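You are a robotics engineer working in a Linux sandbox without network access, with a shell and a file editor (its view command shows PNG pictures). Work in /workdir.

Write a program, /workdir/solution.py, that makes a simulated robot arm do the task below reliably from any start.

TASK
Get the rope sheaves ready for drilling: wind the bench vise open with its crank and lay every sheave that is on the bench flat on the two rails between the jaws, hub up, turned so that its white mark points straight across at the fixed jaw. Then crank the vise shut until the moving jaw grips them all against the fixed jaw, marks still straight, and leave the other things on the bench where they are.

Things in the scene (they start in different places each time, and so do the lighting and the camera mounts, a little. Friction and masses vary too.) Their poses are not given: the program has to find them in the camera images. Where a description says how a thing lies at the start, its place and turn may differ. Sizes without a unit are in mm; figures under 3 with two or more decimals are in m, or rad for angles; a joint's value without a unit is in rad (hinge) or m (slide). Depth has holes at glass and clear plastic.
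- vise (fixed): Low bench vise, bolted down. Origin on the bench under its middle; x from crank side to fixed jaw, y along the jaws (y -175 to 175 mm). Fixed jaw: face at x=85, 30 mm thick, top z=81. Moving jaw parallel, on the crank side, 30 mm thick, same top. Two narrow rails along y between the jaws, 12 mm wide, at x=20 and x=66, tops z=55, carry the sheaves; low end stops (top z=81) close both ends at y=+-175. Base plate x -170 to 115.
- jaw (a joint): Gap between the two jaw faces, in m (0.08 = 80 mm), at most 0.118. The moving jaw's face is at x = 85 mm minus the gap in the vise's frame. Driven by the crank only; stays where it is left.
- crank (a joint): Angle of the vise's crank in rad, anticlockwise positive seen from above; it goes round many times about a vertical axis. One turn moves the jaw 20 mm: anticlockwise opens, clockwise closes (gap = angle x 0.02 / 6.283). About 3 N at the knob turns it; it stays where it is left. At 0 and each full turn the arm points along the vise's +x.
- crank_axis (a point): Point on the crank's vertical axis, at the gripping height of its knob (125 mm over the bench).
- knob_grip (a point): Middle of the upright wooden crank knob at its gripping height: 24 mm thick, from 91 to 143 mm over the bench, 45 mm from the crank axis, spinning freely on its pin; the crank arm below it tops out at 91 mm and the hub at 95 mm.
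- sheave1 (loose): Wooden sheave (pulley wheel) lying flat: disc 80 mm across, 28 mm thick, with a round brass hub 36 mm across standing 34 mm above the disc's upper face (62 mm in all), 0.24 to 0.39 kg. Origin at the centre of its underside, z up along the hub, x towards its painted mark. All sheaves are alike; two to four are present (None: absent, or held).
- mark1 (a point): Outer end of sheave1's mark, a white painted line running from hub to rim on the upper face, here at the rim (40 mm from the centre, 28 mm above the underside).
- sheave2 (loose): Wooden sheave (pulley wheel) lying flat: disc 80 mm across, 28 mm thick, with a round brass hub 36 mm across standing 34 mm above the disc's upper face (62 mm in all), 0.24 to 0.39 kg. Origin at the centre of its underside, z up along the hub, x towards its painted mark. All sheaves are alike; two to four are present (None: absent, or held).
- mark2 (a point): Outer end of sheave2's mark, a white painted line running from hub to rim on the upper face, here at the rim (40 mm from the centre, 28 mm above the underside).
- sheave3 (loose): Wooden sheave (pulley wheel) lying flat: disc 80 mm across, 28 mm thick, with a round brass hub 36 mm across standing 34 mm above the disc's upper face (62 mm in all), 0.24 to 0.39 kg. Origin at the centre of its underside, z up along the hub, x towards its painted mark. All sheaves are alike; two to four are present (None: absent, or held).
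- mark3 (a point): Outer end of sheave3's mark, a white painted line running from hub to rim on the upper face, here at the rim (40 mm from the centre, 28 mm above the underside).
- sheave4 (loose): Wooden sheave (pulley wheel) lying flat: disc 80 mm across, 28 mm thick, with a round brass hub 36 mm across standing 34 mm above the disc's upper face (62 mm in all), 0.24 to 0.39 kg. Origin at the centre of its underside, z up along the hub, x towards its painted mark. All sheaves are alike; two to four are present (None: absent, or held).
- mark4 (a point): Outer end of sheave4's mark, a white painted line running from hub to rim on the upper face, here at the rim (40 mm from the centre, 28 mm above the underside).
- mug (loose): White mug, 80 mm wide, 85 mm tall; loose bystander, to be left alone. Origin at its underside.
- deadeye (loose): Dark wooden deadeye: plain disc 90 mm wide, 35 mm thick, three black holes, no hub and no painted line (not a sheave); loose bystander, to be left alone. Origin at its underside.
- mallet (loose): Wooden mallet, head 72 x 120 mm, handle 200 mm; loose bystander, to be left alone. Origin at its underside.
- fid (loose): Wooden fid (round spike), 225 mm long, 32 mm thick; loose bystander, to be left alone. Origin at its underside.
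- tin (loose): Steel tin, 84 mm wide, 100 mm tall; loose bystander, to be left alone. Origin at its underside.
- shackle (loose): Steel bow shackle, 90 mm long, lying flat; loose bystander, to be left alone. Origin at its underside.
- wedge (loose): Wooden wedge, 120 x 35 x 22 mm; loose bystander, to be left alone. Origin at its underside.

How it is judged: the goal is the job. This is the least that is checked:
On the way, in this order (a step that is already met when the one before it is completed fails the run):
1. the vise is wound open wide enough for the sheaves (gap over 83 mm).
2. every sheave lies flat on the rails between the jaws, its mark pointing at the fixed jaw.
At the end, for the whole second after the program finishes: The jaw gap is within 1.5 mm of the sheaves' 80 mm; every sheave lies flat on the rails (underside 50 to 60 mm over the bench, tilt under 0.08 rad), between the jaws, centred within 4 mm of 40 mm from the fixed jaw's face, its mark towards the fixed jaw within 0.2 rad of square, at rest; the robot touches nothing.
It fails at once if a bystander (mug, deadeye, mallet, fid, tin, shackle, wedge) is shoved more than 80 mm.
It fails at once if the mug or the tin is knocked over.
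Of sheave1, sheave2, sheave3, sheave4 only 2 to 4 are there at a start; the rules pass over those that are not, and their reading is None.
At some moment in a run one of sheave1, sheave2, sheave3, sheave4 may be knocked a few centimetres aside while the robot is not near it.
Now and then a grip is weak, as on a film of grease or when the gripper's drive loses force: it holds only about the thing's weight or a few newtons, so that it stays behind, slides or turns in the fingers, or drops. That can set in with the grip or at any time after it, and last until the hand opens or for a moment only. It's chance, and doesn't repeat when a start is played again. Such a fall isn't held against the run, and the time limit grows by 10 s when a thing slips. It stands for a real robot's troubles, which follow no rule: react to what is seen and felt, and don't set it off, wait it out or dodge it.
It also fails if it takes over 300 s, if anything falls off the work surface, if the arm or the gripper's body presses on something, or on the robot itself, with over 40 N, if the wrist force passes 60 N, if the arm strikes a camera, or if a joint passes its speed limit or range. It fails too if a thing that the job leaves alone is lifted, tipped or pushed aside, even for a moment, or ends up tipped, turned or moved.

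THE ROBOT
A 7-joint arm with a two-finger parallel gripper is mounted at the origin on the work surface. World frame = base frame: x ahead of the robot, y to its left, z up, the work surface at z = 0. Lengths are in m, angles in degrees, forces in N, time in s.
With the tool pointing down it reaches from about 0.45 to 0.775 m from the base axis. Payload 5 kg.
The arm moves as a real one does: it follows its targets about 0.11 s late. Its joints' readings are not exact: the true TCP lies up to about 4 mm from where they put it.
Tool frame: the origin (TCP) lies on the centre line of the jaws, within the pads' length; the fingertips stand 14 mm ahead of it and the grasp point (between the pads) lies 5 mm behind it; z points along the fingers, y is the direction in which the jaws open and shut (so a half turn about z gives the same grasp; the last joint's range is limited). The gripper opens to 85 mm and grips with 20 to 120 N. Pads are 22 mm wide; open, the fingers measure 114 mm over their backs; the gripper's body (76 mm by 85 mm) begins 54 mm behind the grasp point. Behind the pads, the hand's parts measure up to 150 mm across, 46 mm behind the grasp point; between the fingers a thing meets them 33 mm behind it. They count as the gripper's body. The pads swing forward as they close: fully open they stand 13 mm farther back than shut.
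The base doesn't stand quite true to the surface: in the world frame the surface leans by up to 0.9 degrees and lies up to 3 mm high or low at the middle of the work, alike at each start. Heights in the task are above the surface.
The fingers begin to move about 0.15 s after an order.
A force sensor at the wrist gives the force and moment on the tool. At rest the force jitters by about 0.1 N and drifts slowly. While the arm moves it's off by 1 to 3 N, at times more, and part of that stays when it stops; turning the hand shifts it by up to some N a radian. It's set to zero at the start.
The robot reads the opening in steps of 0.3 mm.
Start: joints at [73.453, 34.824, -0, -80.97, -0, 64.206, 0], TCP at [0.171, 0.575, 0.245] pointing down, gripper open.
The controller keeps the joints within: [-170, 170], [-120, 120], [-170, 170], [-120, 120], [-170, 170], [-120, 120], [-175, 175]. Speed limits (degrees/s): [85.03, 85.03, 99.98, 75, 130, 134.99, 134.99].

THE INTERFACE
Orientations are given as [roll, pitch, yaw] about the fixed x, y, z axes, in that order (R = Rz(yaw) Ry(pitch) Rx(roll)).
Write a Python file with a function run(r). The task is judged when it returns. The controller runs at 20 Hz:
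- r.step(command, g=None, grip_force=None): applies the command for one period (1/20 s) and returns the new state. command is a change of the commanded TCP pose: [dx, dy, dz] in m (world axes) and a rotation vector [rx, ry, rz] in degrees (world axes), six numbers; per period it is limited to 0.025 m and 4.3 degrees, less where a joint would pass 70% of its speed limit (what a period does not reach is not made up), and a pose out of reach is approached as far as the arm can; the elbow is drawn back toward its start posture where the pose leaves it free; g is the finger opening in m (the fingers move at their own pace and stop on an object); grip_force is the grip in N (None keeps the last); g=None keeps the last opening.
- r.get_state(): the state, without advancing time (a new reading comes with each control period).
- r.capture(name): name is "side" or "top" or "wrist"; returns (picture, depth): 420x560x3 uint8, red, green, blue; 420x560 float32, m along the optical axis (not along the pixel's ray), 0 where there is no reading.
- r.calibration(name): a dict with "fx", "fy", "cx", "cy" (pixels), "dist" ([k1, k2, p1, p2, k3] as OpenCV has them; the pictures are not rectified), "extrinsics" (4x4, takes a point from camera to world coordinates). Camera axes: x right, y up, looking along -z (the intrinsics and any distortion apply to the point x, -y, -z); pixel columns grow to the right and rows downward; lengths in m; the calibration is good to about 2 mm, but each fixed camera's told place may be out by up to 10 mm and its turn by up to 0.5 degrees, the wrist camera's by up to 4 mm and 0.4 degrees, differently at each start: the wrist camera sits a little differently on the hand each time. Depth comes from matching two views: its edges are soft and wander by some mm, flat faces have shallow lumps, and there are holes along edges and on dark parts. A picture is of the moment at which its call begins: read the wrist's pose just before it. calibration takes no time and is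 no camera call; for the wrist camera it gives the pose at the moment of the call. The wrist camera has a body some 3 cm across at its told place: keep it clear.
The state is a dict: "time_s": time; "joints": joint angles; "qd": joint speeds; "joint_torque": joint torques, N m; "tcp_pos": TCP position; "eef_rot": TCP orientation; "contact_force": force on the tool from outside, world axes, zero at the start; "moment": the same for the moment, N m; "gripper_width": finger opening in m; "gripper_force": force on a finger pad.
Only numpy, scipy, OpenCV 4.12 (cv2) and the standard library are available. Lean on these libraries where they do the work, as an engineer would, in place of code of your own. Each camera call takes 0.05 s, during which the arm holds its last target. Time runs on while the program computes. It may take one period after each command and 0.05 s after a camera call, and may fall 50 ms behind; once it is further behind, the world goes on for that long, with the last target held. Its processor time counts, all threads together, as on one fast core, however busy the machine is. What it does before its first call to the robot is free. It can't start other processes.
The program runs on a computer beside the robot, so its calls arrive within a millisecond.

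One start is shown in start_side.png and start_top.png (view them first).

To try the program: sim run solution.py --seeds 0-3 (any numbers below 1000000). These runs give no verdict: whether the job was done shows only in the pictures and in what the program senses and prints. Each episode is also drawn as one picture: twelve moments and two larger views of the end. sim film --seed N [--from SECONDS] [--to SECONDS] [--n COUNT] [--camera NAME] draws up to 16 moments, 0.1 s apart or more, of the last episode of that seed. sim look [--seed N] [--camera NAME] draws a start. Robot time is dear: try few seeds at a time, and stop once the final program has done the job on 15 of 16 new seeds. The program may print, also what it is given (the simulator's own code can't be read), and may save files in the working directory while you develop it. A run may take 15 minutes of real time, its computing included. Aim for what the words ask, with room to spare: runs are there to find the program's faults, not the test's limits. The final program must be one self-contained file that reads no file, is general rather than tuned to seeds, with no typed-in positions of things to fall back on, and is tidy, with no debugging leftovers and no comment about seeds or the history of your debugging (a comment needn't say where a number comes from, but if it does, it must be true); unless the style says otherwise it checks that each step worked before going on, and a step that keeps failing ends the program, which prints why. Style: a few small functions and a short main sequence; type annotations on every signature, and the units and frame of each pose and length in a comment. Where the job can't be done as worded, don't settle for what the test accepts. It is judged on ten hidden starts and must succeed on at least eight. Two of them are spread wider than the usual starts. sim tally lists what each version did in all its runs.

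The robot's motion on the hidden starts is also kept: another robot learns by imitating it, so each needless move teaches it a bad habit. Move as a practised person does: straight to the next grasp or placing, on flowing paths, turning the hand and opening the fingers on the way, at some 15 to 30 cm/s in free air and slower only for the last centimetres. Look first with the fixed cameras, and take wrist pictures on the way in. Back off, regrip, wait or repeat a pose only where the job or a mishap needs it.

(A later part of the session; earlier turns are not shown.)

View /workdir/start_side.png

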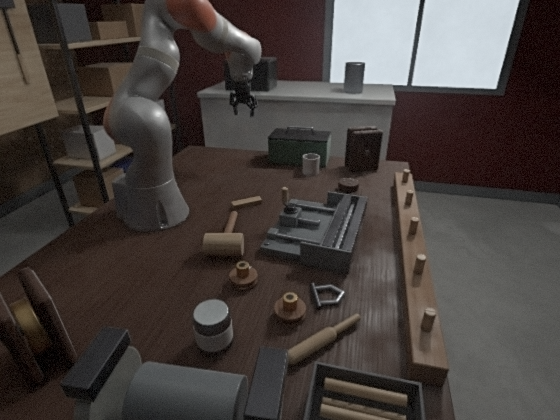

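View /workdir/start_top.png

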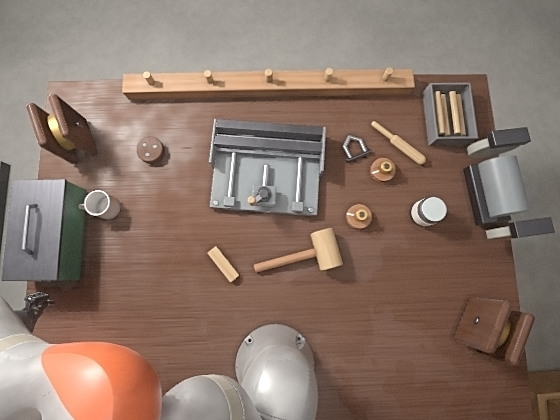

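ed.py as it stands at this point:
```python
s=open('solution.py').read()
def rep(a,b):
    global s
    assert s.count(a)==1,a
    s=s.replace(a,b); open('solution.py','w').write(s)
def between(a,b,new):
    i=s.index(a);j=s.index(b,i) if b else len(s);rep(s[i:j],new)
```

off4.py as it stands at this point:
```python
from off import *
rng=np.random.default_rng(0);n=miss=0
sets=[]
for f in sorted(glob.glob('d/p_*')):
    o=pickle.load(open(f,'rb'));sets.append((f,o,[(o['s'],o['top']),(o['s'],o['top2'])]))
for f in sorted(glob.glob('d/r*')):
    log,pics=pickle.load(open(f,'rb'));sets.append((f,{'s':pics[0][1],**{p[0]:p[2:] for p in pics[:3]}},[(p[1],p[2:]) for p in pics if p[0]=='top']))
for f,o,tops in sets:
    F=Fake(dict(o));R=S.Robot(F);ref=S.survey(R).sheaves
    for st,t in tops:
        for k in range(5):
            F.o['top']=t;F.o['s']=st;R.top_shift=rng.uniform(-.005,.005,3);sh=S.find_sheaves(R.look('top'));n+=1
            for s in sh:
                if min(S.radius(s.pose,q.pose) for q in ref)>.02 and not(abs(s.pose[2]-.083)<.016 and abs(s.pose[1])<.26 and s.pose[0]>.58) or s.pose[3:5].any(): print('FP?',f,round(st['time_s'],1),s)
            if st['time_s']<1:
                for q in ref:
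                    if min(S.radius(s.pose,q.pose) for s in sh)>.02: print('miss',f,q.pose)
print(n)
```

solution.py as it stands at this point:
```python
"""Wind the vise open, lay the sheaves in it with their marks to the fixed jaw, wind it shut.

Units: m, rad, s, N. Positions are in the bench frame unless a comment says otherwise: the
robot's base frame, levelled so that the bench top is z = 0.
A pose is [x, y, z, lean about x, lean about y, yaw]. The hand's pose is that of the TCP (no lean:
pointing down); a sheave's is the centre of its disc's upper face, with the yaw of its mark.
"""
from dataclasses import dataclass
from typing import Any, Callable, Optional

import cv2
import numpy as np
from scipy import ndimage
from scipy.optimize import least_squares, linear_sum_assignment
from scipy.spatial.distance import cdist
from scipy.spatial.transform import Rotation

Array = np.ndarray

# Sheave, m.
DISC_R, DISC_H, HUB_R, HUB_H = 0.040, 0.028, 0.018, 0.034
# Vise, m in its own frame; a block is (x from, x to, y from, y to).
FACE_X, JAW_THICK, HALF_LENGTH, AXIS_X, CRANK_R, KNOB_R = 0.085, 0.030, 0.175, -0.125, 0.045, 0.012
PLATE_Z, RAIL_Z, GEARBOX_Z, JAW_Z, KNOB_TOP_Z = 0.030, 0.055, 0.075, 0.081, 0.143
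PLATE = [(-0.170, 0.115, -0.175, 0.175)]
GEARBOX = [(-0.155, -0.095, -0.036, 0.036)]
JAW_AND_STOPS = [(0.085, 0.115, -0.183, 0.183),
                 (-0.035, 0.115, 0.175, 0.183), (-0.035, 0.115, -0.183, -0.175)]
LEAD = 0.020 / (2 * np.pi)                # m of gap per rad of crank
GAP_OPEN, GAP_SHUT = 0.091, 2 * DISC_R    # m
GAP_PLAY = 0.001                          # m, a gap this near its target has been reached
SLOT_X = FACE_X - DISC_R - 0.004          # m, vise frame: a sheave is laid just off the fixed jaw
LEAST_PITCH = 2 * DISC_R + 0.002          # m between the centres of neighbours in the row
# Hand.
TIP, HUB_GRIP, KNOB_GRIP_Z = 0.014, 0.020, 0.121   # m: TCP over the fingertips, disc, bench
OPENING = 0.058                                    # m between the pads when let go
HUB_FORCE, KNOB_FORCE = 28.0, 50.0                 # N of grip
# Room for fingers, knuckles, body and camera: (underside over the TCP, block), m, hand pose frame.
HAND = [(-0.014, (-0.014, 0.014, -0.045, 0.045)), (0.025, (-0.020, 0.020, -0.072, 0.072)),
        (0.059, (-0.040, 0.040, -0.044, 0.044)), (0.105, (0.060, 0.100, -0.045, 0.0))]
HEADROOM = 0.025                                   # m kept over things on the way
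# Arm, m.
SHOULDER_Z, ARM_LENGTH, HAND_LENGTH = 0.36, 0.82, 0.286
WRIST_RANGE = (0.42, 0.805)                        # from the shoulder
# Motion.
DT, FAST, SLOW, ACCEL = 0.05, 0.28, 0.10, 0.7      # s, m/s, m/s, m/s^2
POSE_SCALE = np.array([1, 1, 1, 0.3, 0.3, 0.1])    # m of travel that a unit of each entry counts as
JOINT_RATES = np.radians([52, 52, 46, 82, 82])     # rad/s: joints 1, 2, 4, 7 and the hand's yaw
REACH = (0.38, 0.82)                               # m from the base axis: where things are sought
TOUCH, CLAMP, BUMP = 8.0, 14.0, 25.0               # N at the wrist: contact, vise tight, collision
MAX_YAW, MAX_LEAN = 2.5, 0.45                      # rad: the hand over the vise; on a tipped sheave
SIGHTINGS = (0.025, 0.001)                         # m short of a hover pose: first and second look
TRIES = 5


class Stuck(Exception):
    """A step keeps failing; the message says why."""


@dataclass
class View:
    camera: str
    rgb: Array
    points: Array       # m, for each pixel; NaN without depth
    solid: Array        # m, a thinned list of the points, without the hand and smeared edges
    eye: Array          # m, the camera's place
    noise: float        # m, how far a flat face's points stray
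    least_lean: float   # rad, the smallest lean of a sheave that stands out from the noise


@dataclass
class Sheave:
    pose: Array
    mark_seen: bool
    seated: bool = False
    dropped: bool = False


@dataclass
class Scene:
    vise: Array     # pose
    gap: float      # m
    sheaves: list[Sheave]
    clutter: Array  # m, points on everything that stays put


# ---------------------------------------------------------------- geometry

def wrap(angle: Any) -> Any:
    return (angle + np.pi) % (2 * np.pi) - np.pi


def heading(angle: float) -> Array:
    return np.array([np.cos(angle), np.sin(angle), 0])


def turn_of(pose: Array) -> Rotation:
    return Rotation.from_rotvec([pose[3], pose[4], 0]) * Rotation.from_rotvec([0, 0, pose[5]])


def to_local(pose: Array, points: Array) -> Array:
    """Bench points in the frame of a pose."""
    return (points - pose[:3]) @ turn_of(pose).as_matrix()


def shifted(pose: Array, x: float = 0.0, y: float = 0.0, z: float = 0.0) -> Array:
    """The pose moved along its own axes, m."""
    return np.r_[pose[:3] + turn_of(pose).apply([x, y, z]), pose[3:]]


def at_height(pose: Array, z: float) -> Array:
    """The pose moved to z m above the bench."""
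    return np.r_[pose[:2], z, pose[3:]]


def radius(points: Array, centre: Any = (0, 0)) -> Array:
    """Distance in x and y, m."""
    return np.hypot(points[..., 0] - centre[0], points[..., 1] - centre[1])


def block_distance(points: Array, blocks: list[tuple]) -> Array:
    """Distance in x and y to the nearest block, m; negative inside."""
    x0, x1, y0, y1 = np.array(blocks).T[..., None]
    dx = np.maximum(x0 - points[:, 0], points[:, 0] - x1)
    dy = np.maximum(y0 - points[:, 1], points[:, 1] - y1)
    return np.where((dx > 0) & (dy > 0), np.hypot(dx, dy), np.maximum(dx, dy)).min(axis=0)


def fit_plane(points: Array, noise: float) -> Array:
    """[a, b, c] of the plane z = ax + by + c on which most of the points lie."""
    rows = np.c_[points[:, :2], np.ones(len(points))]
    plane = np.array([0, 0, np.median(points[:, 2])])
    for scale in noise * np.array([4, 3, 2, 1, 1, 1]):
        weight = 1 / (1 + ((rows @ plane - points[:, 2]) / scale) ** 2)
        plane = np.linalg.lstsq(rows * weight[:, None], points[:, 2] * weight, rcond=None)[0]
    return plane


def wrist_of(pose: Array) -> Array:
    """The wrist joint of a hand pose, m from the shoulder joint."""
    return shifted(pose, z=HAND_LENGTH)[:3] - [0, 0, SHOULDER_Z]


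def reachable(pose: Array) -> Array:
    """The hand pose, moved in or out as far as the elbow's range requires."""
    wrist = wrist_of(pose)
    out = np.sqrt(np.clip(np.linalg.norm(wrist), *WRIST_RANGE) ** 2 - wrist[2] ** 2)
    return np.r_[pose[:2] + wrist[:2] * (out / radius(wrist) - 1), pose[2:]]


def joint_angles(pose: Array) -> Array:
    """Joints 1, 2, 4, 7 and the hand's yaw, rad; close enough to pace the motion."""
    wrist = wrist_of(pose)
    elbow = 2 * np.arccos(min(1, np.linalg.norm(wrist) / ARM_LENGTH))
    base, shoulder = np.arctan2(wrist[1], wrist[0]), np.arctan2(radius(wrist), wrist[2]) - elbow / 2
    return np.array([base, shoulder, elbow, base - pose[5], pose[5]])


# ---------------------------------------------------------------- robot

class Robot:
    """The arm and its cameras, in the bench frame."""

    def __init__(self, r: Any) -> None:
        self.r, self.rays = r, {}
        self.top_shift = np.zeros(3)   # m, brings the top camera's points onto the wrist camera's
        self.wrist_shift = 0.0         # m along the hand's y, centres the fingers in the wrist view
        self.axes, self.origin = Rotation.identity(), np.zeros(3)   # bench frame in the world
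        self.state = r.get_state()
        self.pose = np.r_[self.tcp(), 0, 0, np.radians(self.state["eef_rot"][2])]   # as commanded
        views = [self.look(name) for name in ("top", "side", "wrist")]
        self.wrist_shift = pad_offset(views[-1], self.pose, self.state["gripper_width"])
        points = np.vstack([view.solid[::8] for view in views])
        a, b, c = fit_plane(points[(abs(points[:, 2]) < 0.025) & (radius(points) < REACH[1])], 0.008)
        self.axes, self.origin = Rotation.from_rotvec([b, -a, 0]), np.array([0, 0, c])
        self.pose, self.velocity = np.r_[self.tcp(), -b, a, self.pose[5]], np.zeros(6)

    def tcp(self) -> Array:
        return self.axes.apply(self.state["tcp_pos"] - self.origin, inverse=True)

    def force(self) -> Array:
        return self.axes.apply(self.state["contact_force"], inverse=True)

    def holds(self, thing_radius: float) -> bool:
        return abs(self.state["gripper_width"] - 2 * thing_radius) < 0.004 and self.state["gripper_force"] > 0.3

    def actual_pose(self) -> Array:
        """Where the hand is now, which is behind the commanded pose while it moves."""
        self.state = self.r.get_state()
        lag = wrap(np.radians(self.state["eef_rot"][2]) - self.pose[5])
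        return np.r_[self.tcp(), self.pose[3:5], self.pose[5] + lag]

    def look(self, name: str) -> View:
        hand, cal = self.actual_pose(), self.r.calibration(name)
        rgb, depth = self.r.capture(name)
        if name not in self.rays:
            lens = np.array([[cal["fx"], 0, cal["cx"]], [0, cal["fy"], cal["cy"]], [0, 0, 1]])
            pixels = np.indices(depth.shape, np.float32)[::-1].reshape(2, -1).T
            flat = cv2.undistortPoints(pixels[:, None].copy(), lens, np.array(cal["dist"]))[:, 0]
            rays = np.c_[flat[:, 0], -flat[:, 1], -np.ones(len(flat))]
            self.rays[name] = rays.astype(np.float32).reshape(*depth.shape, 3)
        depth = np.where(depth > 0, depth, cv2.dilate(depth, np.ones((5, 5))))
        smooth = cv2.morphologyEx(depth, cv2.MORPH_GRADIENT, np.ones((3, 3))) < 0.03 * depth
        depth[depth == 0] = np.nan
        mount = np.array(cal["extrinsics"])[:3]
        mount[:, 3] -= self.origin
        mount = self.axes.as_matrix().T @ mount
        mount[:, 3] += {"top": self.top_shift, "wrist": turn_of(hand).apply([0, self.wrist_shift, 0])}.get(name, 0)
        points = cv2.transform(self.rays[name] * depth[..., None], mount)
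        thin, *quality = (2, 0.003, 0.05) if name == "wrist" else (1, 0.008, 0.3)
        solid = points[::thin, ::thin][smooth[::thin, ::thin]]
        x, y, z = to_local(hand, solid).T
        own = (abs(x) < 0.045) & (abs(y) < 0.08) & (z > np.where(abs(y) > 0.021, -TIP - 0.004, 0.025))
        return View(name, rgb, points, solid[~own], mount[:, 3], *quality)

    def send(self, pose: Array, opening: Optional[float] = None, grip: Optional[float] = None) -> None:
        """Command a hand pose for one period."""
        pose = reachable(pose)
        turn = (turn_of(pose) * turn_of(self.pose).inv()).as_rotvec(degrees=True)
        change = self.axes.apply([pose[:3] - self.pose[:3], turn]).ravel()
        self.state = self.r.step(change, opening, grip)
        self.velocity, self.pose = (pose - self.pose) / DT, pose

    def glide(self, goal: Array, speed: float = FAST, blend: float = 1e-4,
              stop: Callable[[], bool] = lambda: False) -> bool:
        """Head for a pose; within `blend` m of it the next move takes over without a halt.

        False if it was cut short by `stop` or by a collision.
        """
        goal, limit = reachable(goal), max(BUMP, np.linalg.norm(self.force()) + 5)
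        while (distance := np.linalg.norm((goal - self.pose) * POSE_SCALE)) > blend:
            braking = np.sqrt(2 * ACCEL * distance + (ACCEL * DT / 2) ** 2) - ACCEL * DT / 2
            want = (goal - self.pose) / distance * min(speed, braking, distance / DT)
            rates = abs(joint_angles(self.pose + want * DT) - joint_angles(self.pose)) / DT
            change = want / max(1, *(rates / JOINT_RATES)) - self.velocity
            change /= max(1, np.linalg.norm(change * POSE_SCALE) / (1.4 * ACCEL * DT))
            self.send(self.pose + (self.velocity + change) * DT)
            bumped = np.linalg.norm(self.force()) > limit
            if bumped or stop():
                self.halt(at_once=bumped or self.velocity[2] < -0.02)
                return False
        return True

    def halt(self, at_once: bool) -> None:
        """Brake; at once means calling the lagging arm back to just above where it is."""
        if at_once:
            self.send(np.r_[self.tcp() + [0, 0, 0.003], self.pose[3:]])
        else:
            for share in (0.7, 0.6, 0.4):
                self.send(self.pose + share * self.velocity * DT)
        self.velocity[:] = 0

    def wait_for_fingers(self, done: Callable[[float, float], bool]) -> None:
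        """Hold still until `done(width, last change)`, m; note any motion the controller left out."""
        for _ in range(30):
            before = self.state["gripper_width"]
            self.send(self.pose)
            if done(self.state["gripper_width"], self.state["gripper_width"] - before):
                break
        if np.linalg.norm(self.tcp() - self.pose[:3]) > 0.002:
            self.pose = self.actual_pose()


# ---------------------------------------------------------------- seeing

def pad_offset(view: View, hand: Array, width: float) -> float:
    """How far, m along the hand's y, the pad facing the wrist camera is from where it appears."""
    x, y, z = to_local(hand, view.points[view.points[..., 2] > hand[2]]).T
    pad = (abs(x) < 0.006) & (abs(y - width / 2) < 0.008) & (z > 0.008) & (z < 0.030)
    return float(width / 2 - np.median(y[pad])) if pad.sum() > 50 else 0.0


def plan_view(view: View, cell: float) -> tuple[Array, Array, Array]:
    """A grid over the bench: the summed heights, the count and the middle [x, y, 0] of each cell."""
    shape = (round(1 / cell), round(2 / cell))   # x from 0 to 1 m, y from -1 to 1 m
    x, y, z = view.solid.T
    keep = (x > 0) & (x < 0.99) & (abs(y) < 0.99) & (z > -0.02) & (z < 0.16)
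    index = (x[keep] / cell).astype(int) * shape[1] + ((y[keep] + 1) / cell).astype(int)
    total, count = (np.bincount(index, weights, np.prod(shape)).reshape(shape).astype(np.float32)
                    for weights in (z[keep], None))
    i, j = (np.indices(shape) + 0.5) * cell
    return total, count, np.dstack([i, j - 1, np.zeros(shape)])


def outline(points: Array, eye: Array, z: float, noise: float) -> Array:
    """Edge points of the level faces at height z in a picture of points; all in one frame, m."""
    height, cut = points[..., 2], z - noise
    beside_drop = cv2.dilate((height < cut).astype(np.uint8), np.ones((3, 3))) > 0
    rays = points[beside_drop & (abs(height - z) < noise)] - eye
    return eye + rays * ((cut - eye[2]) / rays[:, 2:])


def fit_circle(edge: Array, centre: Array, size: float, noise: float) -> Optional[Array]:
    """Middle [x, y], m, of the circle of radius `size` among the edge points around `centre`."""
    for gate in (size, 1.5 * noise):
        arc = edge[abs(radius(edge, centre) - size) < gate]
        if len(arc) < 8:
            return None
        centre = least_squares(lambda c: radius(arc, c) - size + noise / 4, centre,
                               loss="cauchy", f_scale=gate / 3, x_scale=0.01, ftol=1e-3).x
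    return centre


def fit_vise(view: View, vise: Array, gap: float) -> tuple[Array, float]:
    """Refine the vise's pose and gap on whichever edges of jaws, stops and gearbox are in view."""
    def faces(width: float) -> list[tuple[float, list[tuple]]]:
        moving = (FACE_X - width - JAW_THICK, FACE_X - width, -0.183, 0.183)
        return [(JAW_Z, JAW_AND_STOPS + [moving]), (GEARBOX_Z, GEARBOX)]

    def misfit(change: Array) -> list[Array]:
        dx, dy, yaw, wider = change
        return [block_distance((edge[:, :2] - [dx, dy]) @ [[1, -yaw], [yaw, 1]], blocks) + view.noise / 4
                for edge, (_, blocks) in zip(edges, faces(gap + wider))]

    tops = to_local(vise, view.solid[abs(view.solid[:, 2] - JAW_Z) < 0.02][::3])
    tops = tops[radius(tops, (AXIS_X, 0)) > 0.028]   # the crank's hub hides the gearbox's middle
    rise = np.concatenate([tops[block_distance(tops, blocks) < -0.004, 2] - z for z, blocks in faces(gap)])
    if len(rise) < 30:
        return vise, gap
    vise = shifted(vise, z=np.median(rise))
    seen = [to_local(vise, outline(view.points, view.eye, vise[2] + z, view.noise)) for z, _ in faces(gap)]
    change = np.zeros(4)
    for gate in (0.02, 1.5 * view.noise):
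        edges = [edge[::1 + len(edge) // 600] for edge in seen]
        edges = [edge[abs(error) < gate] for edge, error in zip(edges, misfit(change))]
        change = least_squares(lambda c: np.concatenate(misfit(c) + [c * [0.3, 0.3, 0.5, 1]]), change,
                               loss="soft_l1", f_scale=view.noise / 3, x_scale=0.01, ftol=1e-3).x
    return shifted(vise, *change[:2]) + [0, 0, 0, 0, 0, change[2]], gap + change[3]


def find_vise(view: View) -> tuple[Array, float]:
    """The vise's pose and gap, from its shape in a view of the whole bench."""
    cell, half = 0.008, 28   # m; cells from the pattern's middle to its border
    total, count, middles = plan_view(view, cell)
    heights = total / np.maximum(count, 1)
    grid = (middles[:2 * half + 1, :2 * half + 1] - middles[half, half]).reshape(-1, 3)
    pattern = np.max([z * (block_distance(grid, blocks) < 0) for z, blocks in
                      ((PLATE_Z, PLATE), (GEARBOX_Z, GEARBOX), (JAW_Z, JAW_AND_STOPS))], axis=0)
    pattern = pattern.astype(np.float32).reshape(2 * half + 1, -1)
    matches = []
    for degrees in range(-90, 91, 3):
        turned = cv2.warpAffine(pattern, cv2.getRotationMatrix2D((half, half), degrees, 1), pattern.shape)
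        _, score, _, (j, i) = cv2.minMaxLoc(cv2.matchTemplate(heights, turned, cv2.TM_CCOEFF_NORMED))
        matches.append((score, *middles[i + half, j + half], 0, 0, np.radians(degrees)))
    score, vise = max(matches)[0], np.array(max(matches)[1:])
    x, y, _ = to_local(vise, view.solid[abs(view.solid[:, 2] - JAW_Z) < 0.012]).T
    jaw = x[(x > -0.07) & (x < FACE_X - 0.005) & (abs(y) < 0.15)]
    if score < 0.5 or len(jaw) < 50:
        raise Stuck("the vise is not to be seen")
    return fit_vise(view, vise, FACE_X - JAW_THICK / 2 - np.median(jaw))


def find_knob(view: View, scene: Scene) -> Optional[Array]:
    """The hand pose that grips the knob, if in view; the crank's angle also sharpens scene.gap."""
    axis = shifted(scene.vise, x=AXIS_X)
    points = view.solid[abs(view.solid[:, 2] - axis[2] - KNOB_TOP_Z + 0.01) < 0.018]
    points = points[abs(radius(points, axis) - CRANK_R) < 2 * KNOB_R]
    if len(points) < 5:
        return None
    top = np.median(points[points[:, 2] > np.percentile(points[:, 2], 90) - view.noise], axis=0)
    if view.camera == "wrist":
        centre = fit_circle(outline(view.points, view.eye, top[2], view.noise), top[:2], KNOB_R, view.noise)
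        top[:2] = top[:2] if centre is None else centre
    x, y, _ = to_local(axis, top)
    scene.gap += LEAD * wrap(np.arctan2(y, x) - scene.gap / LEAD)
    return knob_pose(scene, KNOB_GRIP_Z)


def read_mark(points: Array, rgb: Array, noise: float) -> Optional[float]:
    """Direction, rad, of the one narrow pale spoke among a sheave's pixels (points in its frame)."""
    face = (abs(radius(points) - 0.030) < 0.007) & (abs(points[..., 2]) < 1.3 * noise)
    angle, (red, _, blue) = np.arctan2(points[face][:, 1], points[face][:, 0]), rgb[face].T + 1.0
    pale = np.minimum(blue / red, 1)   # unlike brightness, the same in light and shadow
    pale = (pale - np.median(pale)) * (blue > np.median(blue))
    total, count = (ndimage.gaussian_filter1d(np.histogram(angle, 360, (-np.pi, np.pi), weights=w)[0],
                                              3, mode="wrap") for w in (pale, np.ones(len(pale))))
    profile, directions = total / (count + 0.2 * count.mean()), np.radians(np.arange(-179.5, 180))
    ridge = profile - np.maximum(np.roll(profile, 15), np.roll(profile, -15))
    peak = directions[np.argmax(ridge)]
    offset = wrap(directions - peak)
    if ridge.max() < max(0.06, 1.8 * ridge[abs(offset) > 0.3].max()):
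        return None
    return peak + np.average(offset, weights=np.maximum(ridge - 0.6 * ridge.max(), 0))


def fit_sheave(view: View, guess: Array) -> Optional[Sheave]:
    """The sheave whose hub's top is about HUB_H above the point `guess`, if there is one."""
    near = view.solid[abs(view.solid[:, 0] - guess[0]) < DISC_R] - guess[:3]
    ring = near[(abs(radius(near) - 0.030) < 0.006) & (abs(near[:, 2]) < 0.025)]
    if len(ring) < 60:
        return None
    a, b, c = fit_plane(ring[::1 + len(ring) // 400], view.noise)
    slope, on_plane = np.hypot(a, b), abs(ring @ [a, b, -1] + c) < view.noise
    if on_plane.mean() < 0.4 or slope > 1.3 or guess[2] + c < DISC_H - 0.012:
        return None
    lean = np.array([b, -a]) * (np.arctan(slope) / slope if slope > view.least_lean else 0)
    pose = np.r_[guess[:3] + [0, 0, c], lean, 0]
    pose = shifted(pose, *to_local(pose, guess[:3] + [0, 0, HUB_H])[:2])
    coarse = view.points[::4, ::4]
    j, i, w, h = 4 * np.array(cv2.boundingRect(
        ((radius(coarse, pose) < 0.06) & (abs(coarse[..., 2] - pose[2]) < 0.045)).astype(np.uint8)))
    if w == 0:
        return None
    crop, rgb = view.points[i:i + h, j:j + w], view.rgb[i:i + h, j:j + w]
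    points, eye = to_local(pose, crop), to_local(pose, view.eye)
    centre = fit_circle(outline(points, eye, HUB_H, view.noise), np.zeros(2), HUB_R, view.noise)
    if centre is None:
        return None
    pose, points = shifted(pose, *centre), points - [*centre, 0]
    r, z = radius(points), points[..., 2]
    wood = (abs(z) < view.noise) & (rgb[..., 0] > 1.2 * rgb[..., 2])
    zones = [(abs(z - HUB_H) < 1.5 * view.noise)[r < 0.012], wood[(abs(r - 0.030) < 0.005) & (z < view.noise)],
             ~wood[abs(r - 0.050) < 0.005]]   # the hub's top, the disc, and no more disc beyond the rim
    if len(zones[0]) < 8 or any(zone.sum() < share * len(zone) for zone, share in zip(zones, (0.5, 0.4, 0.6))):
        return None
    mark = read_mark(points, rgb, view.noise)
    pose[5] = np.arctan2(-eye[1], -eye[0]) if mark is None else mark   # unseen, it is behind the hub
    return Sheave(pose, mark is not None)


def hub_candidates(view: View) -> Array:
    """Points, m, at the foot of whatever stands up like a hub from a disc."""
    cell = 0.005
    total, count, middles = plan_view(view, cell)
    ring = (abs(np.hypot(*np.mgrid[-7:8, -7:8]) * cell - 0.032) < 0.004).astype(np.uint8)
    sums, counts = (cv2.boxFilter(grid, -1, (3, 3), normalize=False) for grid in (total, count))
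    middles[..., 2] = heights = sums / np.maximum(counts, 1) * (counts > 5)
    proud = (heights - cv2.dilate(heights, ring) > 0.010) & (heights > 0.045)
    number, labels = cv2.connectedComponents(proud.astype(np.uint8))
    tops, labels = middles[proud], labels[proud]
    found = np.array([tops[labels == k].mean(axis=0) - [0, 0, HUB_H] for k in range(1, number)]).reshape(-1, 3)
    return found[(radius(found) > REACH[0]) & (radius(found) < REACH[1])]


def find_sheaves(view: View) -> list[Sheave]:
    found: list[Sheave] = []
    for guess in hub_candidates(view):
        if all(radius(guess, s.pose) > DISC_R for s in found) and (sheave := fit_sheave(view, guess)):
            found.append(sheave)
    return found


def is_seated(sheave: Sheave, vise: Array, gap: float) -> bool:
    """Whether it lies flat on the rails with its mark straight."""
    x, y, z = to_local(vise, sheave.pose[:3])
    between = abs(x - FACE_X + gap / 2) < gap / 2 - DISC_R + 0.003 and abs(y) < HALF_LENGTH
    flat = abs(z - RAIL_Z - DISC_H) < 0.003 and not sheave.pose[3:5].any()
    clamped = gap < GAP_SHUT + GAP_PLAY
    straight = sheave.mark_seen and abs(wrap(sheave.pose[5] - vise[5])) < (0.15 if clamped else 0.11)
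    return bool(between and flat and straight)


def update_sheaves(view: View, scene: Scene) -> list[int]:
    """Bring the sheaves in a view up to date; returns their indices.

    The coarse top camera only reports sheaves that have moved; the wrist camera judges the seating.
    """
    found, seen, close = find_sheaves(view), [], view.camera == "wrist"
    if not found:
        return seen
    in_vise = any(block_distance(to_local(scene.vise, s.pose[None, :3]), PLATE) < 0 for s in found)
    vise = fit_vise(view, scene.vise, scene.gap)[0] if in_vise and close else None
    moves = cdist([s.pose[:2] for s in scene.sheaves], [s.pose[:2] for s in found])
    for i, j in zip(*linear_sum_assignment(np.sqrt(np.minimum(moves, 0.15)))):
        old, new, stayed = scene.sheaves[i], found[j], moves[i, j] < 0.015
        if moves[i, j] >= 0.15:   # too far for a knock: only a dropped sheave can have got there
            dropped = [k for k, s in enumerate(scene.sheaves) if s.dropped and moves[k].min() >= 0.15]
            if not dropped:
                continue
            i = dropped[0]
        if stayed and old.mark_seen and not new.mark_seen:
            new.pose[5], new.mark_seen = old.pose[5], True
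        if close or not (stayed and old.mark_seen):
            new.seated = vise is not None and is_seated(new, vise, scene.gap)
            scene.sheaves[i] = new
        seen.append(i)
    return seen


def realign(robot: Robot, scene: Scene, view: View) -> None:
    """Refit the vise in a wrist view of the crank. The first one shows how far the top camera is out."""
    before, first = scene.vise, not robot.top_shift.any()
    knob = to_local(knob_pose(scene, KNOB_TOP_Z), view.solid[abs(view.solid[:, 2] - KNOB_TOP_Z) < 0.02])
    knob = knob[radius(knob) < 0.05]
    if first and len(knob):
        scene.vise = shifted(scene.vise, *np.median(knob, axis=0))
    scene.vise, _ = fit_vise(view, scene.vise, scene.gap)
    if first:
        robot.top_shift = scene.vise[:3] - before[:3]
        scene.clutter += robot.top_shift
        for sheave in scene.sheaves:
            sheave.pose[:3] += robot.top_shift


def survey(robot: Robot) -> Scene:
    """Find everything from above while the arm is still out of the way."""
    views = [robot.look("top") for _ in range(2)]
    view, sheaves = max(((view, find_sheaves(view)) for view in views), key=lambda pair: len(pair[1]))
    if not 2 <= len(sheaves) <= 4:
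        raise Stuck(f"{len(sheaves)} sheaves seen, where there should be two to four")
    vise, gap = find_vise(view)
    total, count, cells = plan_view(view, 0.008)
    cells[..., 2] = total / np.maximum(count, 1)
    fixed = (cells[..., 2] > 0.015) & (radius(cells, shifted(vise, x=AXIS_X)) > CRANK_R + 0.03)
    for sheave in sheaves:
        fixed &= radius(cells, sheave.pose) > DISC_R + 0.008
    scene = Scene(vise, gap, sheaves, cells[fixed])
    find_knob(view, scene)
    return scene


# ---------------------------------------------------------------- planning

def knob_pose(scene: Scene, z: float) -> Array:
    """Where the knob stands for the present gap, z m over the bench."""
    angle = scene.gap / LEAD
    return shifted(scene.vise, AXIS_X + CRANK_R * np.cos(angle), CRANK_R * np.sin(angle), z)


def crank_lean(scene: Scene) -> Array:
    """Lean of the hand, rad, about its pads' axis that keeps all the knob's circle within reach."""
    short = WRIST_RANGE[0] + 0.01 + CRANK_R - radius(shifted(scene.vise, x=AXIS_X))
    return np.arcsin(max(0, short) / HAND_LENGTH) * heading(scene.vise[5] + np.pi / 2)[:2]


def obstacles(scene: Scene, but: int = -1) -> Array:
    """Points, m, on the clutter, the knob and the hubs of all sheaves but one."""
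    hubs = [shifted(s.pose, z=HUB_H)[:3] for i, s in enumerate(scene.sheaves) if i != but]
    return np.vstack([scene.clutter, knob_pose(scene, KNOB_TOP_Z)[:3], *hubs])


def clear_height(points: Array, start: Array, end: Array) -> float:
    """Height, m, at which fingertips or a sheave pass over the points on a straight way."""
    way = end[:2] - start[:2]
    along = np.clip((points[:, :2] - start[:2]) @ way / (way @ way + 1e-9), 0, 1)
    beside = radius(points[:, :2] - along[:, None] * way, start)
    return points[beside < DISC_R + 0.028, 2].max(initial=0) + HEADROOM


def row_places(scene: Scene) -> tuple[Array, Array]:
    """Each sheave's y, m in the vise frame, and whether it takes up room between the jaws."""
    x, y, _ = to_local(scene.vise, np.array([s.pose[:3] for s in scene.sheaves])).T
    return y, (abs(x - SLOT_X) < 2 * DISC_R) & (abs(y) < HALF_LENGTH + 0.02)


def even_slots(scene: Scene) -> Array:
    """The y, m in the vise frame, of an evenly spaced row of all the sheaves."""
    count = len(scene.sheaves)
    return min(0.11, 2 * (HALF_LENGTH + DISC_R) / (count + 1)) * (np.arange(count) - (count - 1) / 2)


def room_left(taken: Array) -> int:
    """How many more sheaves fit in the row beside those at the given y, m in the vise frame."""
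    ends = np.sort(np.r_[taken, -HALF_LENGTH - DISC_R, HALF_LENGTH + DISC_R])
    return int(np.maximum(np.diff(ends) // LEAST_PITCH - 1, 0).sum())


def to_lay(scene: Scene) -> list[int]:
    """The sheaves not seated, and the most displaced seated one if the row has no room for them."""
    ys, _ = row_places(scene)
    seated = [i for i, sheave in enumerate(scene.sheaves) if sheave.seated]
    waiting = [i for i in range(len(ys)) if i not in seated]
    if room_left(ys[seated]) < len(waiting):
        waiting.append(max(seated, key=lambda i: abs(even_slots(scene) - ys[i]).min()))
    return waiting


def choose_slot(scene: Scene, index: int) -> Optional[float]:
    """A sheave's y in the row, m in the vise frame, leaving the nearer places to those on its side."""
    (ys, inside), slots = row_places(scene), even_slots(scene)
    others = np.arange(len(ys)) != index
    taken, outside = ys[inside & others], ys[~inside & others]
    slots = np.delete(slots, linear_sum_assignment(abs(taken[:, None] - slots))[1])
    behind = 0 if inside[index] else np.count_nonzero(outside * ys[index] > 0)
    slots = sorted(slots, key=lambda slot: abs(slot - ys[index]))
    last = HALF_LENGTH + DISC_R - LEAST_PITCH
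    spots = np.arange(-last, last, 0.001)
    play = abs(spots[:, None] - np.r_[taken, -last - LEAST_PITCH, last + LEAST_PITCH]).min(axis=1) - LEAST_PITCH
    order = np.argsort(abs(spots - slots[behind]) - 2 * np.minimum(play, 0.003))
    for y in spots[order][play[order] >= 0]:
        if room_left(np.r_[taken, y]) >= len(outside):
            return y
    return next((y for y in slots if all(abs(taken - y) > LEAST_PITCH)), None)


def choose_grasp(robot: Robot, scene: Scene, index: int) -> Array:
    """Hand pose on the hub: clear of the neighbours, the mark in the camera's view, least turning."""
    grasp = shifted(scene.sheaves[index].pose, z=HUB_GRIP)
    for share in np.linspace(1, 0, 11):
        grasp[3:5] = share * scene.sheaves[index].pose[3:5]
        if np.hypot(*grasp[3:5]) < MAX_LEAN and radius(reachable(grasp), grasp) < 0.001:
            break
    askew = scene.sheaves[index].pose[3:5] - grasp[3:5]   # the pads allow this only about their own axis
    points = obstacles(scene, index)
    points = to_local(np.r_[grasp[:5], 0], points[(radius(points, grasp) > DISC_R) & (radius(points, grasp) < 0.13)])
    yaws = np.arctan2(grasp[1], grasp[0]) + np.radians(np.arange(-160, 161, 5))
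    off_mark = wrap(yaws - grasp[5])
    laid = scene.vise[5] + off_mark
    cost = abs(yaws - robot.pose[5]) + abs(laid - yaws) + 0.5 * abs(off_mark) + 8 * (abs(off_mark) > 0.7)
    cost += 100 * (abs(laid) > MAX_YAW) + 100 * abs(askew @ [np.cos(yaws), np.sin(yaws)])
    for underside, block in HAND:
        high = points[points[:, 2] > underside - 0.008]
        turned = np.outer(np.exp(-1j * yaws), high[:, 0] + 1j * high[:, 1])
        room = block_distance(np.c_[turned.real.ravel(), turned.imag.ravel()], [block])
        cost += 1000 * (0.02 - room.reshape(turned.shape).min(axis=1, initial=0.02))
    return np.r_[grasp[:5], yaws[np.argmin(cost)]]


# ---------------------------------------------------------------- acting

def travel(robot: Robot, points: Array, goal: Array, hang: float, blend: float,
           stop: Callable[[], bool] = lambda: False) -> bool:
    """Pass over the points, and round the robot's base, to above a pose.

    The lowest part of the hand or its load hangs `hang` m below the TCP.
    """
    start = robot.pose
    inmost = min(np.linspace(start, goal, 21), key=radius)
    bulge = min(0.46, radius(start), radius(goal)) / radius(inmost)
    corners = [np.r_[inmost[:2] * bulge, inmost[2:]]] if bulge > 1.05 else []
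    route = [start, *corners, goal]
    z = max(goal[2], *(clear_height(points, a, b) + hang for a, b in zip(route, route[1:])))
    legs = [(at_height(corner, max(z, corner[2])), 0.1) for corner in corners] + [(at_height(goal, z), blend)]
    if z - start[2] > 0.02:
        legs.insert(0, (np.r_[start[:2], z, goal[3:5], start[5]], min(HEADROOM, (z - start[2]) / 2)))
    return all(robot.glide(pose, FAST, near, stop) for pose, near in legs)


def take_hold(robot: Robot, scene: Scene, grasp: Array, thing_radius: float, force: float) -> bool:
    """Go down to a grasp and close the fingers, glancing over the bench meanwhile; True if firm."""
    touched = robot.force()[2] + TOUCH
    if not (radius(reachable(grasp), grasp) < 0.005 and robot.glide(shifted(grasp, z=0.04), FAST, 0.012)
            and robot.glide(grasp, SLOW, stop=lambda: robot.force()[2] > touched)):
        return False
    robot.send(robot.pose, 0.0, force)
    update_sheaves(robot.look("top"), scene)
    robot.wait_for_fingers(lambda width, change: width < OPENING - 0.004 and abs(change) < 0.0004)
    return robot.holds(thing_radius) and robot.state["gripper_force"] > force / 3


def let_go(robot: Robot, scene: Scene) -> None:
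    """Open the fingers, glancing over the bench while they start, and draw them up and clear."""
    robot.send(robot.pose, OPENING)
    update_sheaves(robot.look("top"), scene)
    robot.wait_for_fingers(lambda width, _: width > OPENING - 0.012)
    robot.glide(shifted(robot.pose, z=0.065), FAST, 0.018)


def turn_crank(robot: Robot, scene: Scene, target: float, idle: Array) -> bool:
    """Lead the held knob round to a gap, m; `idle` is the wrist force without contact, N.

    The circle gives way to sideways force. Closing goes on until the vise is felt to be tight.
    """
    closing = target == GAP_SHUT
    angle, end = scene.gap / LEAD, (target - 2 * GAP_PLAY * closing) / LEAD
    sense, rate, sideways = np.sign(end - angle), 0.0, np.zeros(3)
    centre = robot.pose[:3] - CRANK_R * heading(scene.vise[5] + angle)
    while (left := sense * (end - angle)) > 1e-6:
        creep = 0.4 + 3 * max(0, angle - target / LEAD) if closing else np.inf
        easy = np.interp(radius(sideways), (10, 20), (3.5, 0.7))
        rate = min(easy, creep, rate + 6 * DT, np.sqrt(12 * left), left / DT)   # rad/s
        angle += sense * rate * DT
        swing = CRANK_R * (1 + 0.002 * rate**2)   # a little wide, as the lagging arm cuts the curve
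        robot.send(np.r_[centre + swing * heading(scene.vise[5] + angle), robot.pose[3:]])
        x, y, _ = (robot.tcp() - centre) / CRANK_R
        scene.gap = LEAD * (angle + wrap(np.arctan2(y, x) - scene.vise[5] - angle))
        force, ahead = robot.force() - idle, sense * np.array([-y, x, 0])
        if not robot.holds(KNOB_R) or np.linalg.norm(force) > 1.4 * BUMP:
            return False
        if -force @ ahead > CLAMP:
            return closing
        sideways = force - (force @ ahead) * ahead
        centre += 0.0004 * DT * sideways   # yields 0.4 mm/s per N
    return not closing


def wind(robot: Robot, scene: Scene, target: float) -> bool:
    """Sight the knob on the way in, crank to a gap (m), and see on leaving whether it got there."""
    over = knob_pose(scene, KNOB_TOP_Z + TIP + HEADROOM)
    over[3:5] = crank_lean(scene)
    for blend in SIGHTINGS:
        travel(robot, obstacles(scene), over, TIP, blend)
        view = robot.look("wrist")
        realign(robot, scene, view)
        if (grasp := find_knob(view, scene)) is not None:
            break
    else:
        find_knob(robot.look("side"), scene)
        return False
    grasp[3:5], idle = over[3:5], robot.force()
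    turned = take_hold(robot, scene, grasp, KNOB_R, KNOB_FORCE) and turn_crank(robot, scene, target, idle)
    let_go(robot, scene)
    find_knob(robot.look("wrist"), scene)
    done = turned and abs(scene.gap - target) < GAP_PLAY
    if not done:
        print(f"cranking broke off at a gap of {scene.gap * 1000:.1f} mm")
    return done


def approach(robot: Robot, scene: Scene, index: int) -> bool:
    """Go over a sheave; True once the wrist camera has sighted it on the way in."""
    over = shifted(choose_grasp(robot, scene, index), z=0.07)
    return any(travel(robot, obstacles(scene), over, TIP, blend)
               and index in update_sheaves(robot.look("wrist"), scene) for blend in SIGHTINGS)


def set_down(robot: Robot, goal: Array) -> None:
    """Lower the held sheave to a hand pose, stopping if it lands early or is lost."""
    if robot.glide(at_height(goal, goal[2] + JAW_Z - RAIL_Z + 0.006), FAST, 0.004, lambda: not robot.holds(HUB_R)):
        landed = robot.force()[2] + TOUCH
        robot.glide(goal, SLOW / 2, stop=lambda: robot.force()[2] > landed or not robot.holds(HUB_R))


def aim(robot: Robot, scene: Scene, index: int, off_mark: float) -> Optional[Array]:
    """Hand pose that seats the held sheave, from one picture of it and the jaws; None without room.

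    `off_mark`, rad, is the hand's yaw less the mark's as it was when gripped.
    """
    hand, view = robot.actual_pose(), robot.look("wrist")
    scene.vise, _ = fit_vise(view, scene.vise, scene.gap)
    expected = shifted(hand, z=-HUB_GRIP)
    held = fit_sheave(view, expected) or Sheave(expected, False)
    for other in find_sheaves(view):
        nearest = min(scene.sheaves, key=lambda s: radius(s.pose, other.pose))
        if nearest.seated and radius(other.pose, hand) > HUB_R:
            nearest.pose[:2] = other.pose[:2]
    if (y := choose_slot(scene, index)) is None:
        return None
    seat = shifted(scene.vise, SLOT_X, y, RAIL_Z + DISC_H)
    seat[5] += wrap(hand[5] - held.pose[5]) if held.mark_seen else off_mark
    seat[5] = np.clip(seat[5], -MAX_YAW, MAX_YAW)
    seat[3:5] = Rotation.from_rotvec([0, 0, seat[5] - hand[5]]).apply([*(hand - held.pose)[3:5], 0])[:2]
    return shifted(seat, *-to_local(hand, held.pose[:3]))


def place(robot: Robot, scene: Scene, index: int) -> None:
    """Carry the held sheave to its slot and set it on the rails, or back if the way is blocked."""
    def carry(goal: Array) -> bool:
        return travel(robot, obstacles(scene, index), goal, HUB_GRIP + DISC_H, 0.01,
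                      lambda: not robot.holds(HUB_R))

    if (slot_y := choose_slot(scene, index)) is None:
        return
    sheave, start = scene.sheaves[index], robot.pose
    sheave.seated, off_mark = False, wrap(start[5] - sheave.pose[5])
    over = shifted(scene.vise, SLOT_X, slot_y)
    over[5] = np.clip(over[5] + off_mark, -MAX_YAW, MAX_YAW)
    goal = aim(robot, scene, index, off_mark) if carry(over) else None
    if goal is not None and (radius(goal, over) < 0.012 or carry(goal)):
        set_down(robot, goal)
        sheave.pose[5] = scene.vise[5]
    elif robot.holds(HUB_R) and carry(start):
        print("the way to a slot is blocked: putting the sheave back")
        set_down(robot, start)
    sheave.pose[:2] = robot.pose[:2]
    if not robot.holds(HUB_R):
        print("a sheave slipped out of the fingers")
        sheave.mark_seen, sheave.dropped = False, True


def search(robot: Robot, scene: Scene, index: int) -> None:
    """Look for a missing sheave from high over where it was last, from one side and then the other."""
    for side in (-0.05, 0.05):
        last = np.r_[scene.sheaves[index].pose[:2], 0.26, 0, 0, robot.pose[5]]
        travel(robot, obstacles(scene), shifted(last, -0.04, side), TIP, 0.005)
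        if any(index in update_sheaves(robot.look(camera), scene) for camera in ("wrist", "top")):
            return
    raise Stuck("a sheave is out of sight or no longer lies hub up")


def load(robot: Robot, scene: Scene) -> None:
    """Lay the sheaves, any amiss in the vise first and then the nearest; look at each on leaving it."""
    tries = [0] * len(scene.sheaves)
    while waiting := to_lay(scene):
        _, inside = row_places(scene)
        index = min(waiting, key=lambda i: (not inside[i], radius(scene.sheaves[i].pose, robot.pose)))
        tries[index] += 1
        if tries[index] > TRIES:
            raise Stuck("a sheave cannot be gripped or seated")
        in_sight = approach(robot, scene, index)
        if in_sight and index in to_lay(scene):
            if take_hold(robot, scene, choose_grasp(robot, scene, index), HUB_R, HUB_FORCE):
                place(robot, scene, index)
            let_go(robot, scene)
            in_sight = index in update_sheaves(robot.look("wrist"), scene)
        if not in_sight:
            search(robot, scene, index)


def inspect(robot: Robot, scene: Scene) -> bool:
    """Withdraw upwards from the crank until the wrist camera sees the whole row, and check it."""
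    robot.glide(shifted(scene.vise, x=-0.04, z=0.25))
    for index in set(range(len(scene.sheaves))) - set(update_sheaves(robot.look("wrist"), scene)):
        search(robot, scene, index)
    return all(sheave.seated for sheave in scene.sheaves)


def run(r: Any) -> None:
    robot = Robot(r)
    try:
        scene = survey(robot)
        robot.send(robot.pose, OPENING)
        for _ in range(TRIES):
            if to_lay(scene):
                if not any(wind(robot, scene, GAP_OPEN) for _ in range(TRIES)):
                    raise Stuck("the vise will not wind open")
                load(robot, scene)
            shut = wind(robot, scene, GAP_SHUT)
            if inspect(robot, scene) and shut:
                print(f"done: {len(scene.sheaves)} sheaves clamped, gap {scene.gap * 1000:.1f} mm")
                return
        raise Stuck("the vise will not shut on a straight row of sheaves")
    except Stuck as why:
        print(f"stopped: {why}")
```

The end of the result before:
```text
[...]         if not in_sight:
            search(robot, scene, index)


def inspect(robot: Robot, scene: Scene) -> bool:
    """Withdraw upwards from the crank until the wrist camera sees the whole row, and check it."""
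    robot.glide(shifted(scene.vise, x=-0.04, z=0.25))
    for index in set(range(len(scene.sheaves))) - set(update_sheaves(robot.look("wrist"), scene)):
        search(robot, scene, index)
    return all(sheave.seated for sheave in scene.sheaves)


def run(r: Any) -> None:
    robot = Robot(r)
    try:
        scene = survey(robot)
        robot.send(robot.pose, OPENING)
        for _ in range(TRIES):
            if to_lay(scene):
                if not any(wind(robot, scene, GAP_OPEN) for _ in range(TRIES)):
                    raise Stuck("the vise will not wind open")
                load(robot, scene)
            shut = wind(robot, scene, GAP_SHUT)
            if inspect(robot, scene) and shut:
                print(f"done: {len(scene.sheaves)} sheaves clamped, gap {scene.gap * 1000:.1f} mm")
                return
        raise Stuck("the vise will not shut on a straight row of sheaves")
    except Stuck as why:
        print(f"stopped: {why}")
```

```bash
cd /workdir; python3 - <<'E'
from ed import rep,between
rep("    least_lean: float   # rad, the smallest lean of a sheave that stands out from the noise\n","    hand: Array         # the hand's pose at that moment\n")
rep("""thin, *quality = (2, 0.003, 0.05) if name == "wrist" else (1, 0.008, 0.3)""","""thin, noise = (2, 0.003) if name == "wrist" else (1, 0.008)""")
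rep("mount[:, 3], *quality)","mount[:, 3], noise, hand)")
rep("""    lean = np.array([b, -a]) * (np.arctan(slope) / slope if slope > view.least_lean else 0)
""","""    tipped = slope > 0.05 and view.camera == "wrist"   # the top camera is too coarse to tell
    lean = np.array([b, -a]) * (np.arctan(slope) / slope if tipped else 0)
""")
rep("""    found, seen, close = find_sheaves(view), [], view.camera == "wrist"
""","""    seen, close = [], view.camera == "wrist"
    found = [s for s in find_sheaves(view) if close or radius(s.pose, view.hand) > DISC_R]
""")
rep("moves[i, j] < 0.015","moves[i, j] < 0.02")
rep("""        self.top_shift = np.zeros(3)   # m, brings the top camera's points onto the wrist camera's
""","""        self.top_shift = np.zeros(3)   # m, corrects the top camera's told place
""")
rep("""    before, first = scene.vise, not robot.top_shift.any()
""","""    before, first = scene.vise, not scene.aligned
""")
rep("""        robot.top_shift = scene.vise[:3] - before[:3]
        scene.clutter += robot.top_shift
        for sheave in scene.sheaves:
            sheave.pose[:3] += robot.top_shift
""","""        shift, scene.aligned = scene.vise[:3] - before[:3], True
        robot.top_shift += shift
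        scene.clutter += shift
        for sheave in scene.sheaves:
            sheave.pose[:3] += shift
""")
between("    vise: Array     # pose","\n\n# ---------------------------------------------------------------- geometry","""    vise: Array             # pose
    gap: float              # m
    sheaves: list[Sheave]
    clutter: Array          # m, points on everything that stays put
    aligned: bool = False   # whether the top camera has been matched to the wrist camera
""")
rep("""        self.pose, self.velocity = np.r_[self.tcp(), -b""","""        heights = views[0].solid @ [-a, -b, 1] - c
        self.top_shift[2] = -np.median(heights[abs(heights) < 0.025])
        self.pose, self.velocity = np.r_[self.tcp(), -b""")
rep("""    hand, view = robot.actual_pose(), robot.look("wrist")
    scene.vise, _ = fit_vise(view, scene.vise, scene.gap)
    expected = shifted(hand, z=-HUB_GRIP)
""","""    view = robot.look("wrist")
    scene.vise, _ = fit_vise(view, scene.vise, scene.gap)
    hand, expected = view.hand, shifted(view.hand, z=-HUB_GRIP)
""")
rep("""    if robot.glide(at_height(goal, goal[2] + JAW_Z - RAIL_Z + 0.006), FAST""","""    over_jaws = at_height(goal, goal[2] + JAW_Z - RAIL_Z + 0.006)
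    if robot.glide(over_jaws, FAST""")
rep("""    points = obstacles(scene, index)
    points = to_local(np.r_[grasp[:5], 0], points[(radius(points, grasp) > DISC_R) & (radius(points, grasp) < 0.13)])
""","""    points = to_local(np.r_[grasp[:5], 0], obstacles(scene, index))
    points = points[(radius(points) > DISC_R) & (radius(points) < 0.13)]
""")
rep("""    spots = np.arange(-last, last, 0.001)
    play = abs(spots[:, None] - np.r_[taken, -last - LEAST_PITCH, last + LEAST_PITCH]).min(axis=1) - LEAST_PITCH
""","""    spots = np.arange(-HALF_LENGTH, HALF_LENGTH, 0.001)
    play = abs(spots[:, None] - np.r_[taken, -ROW_END, ROW_END]).min(axis=1) - LEAST_PITCH
""")
rep("    last = HALF_LENGTH + DISC_R - LEAST_PITCH\n","")
rep("-HALF_LENGTH - DISC_R, HALF_LENGTH + DISC_R]","-ROW_END, ROW_END]")
rep("2 * (HALF_LENGTH + DISC_R) /","2 * ROW_END /")
rep("# Hand.\n","ROW_END = HALF_LENGTH + DISC_R            # m, vise frame: an end stop acts like a sheave at this y\n# Hand.\n")
rep("""                print(f"done: {len(scene.sheaves)} sheaves clamped, gap {scene.gap * 1000:.1f} mm")
""","""                worst = max(abs(wrap(s.pose[5] - scene.vise[5])) for s in scene.sheaves)
                print(f"done: {len(scene.sheaves)} sheaves clamped at {scene.gap * 1000:.1f} mm, "
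                      f"marks within {worst:.2f} rad")
""")
E
awk 'length>110{print FILENAME": "FNR": "length}' solution.py; python3 off4.py | grep -v 18384268 | cut -c1-150; sim run solution.py --seeds 100-105 | grep -v printed
```

```text
solution.py: 189: 112
solution.py: 212: 115
solution.py: 417: 111
solution.py: 419: 111
solution.py: 436: 111
FP? d/r_18443270.pkl 32.1 Sheave(pose=array([ 0.5023,  0.1149,  0.0168,  0.    , -0.    ,  0.4965]), mark_seen=True, seated=False, dropped=False)
FP? d/r_18443270.pkl 32.1 Sheave(pose=array([ 0.5004,  0.1216,  0.0169,  0.    , -0.    ,  1.6025]), mark_seen=True, seated=False, dropped=False)
FP? d/r_19112122.pkl 28.5 Sheave(pose=array([ 0.4566,  0.4246,  0.0245,  0.    ,  0.    , -1.3847]), mark_seen=True, seated=False, dropped=False)
1225
seed 100: ran (39.11 s, 0.06 s of it while the program computed)
  peaks (forces smoothed over 0.04 s; joint_speed as a share of its limit): {'wrist_N': 17.1, 'joint_speed': 0.62}
    done: 3 sheaves clamped at 80.0 mm, marks within 0.03 rad
seed 101: ran (46.08 s, 0.17 s of it while the program computed)
  peaks (forces smoothed over 0.04 s; joint_speed as a share of its limit): {'wrist_N': 17.39, 'joint_speed': 0.62}
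    done: 4 sheaves clamped at 80.0 mm, marks within 0.04 rad
seed 102: ran (31.4 s)
  peaks (forces smoothed over 0.04 s; joint_speed as a share of its limit): {'wrist_N': 16.67, 'joint_speed': 0.61}
    done: 2 sheaves clamped at 79.9 mm, marks within 0.02 rad
seed 103: ran (38.54 s, 0.09 s of it while the program computed)
  peaks (forces smoothed over 0.04 s; joint_speed as a share of its limit): {'wrist_N': 19.53, 'joint_speed': 0.61}
    done: 3 sheaves clamped at 79.9 mm, marks within 0.03 rad
seed 104: ran (31.81 s, 0.06 s of it while the program computed)
  peaks (forces smoothed over 0.04 s; joint_speed as a share of its limit): {'wrist_N': 15.96, 'joint_speed': 0.62}
    done: 2 sheaves clamped at 79.9 mm, marks within 0.02 rad
seed 105: ran (39.51 s, 0.11 s of it while the program computed)
  peaks (forces smoothed over 0.04 s; joint_speed as a share of its limit): {'wrist_N': 15.81, 'joint_speed': 0.61}
    done: 3 sheaves clamped at 79.9 mm, marks within 0.05 rad
seed 100 drawn, picture: /workdir/pics/film_34_100.png
seed 101 drawn, picture: /workdir/pics/film_34_101.png
seed 102 drawn, picture: /workdir/pics/film_34_102.png
seed 103 drawn, picture: /workdir/pics/film_34_103.png
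seed 104 drawn, picture: /workdir/pics/film_34_104.png
seed 105 drawn, picture: /workdir/pics/film_34_105.png
6 run
```

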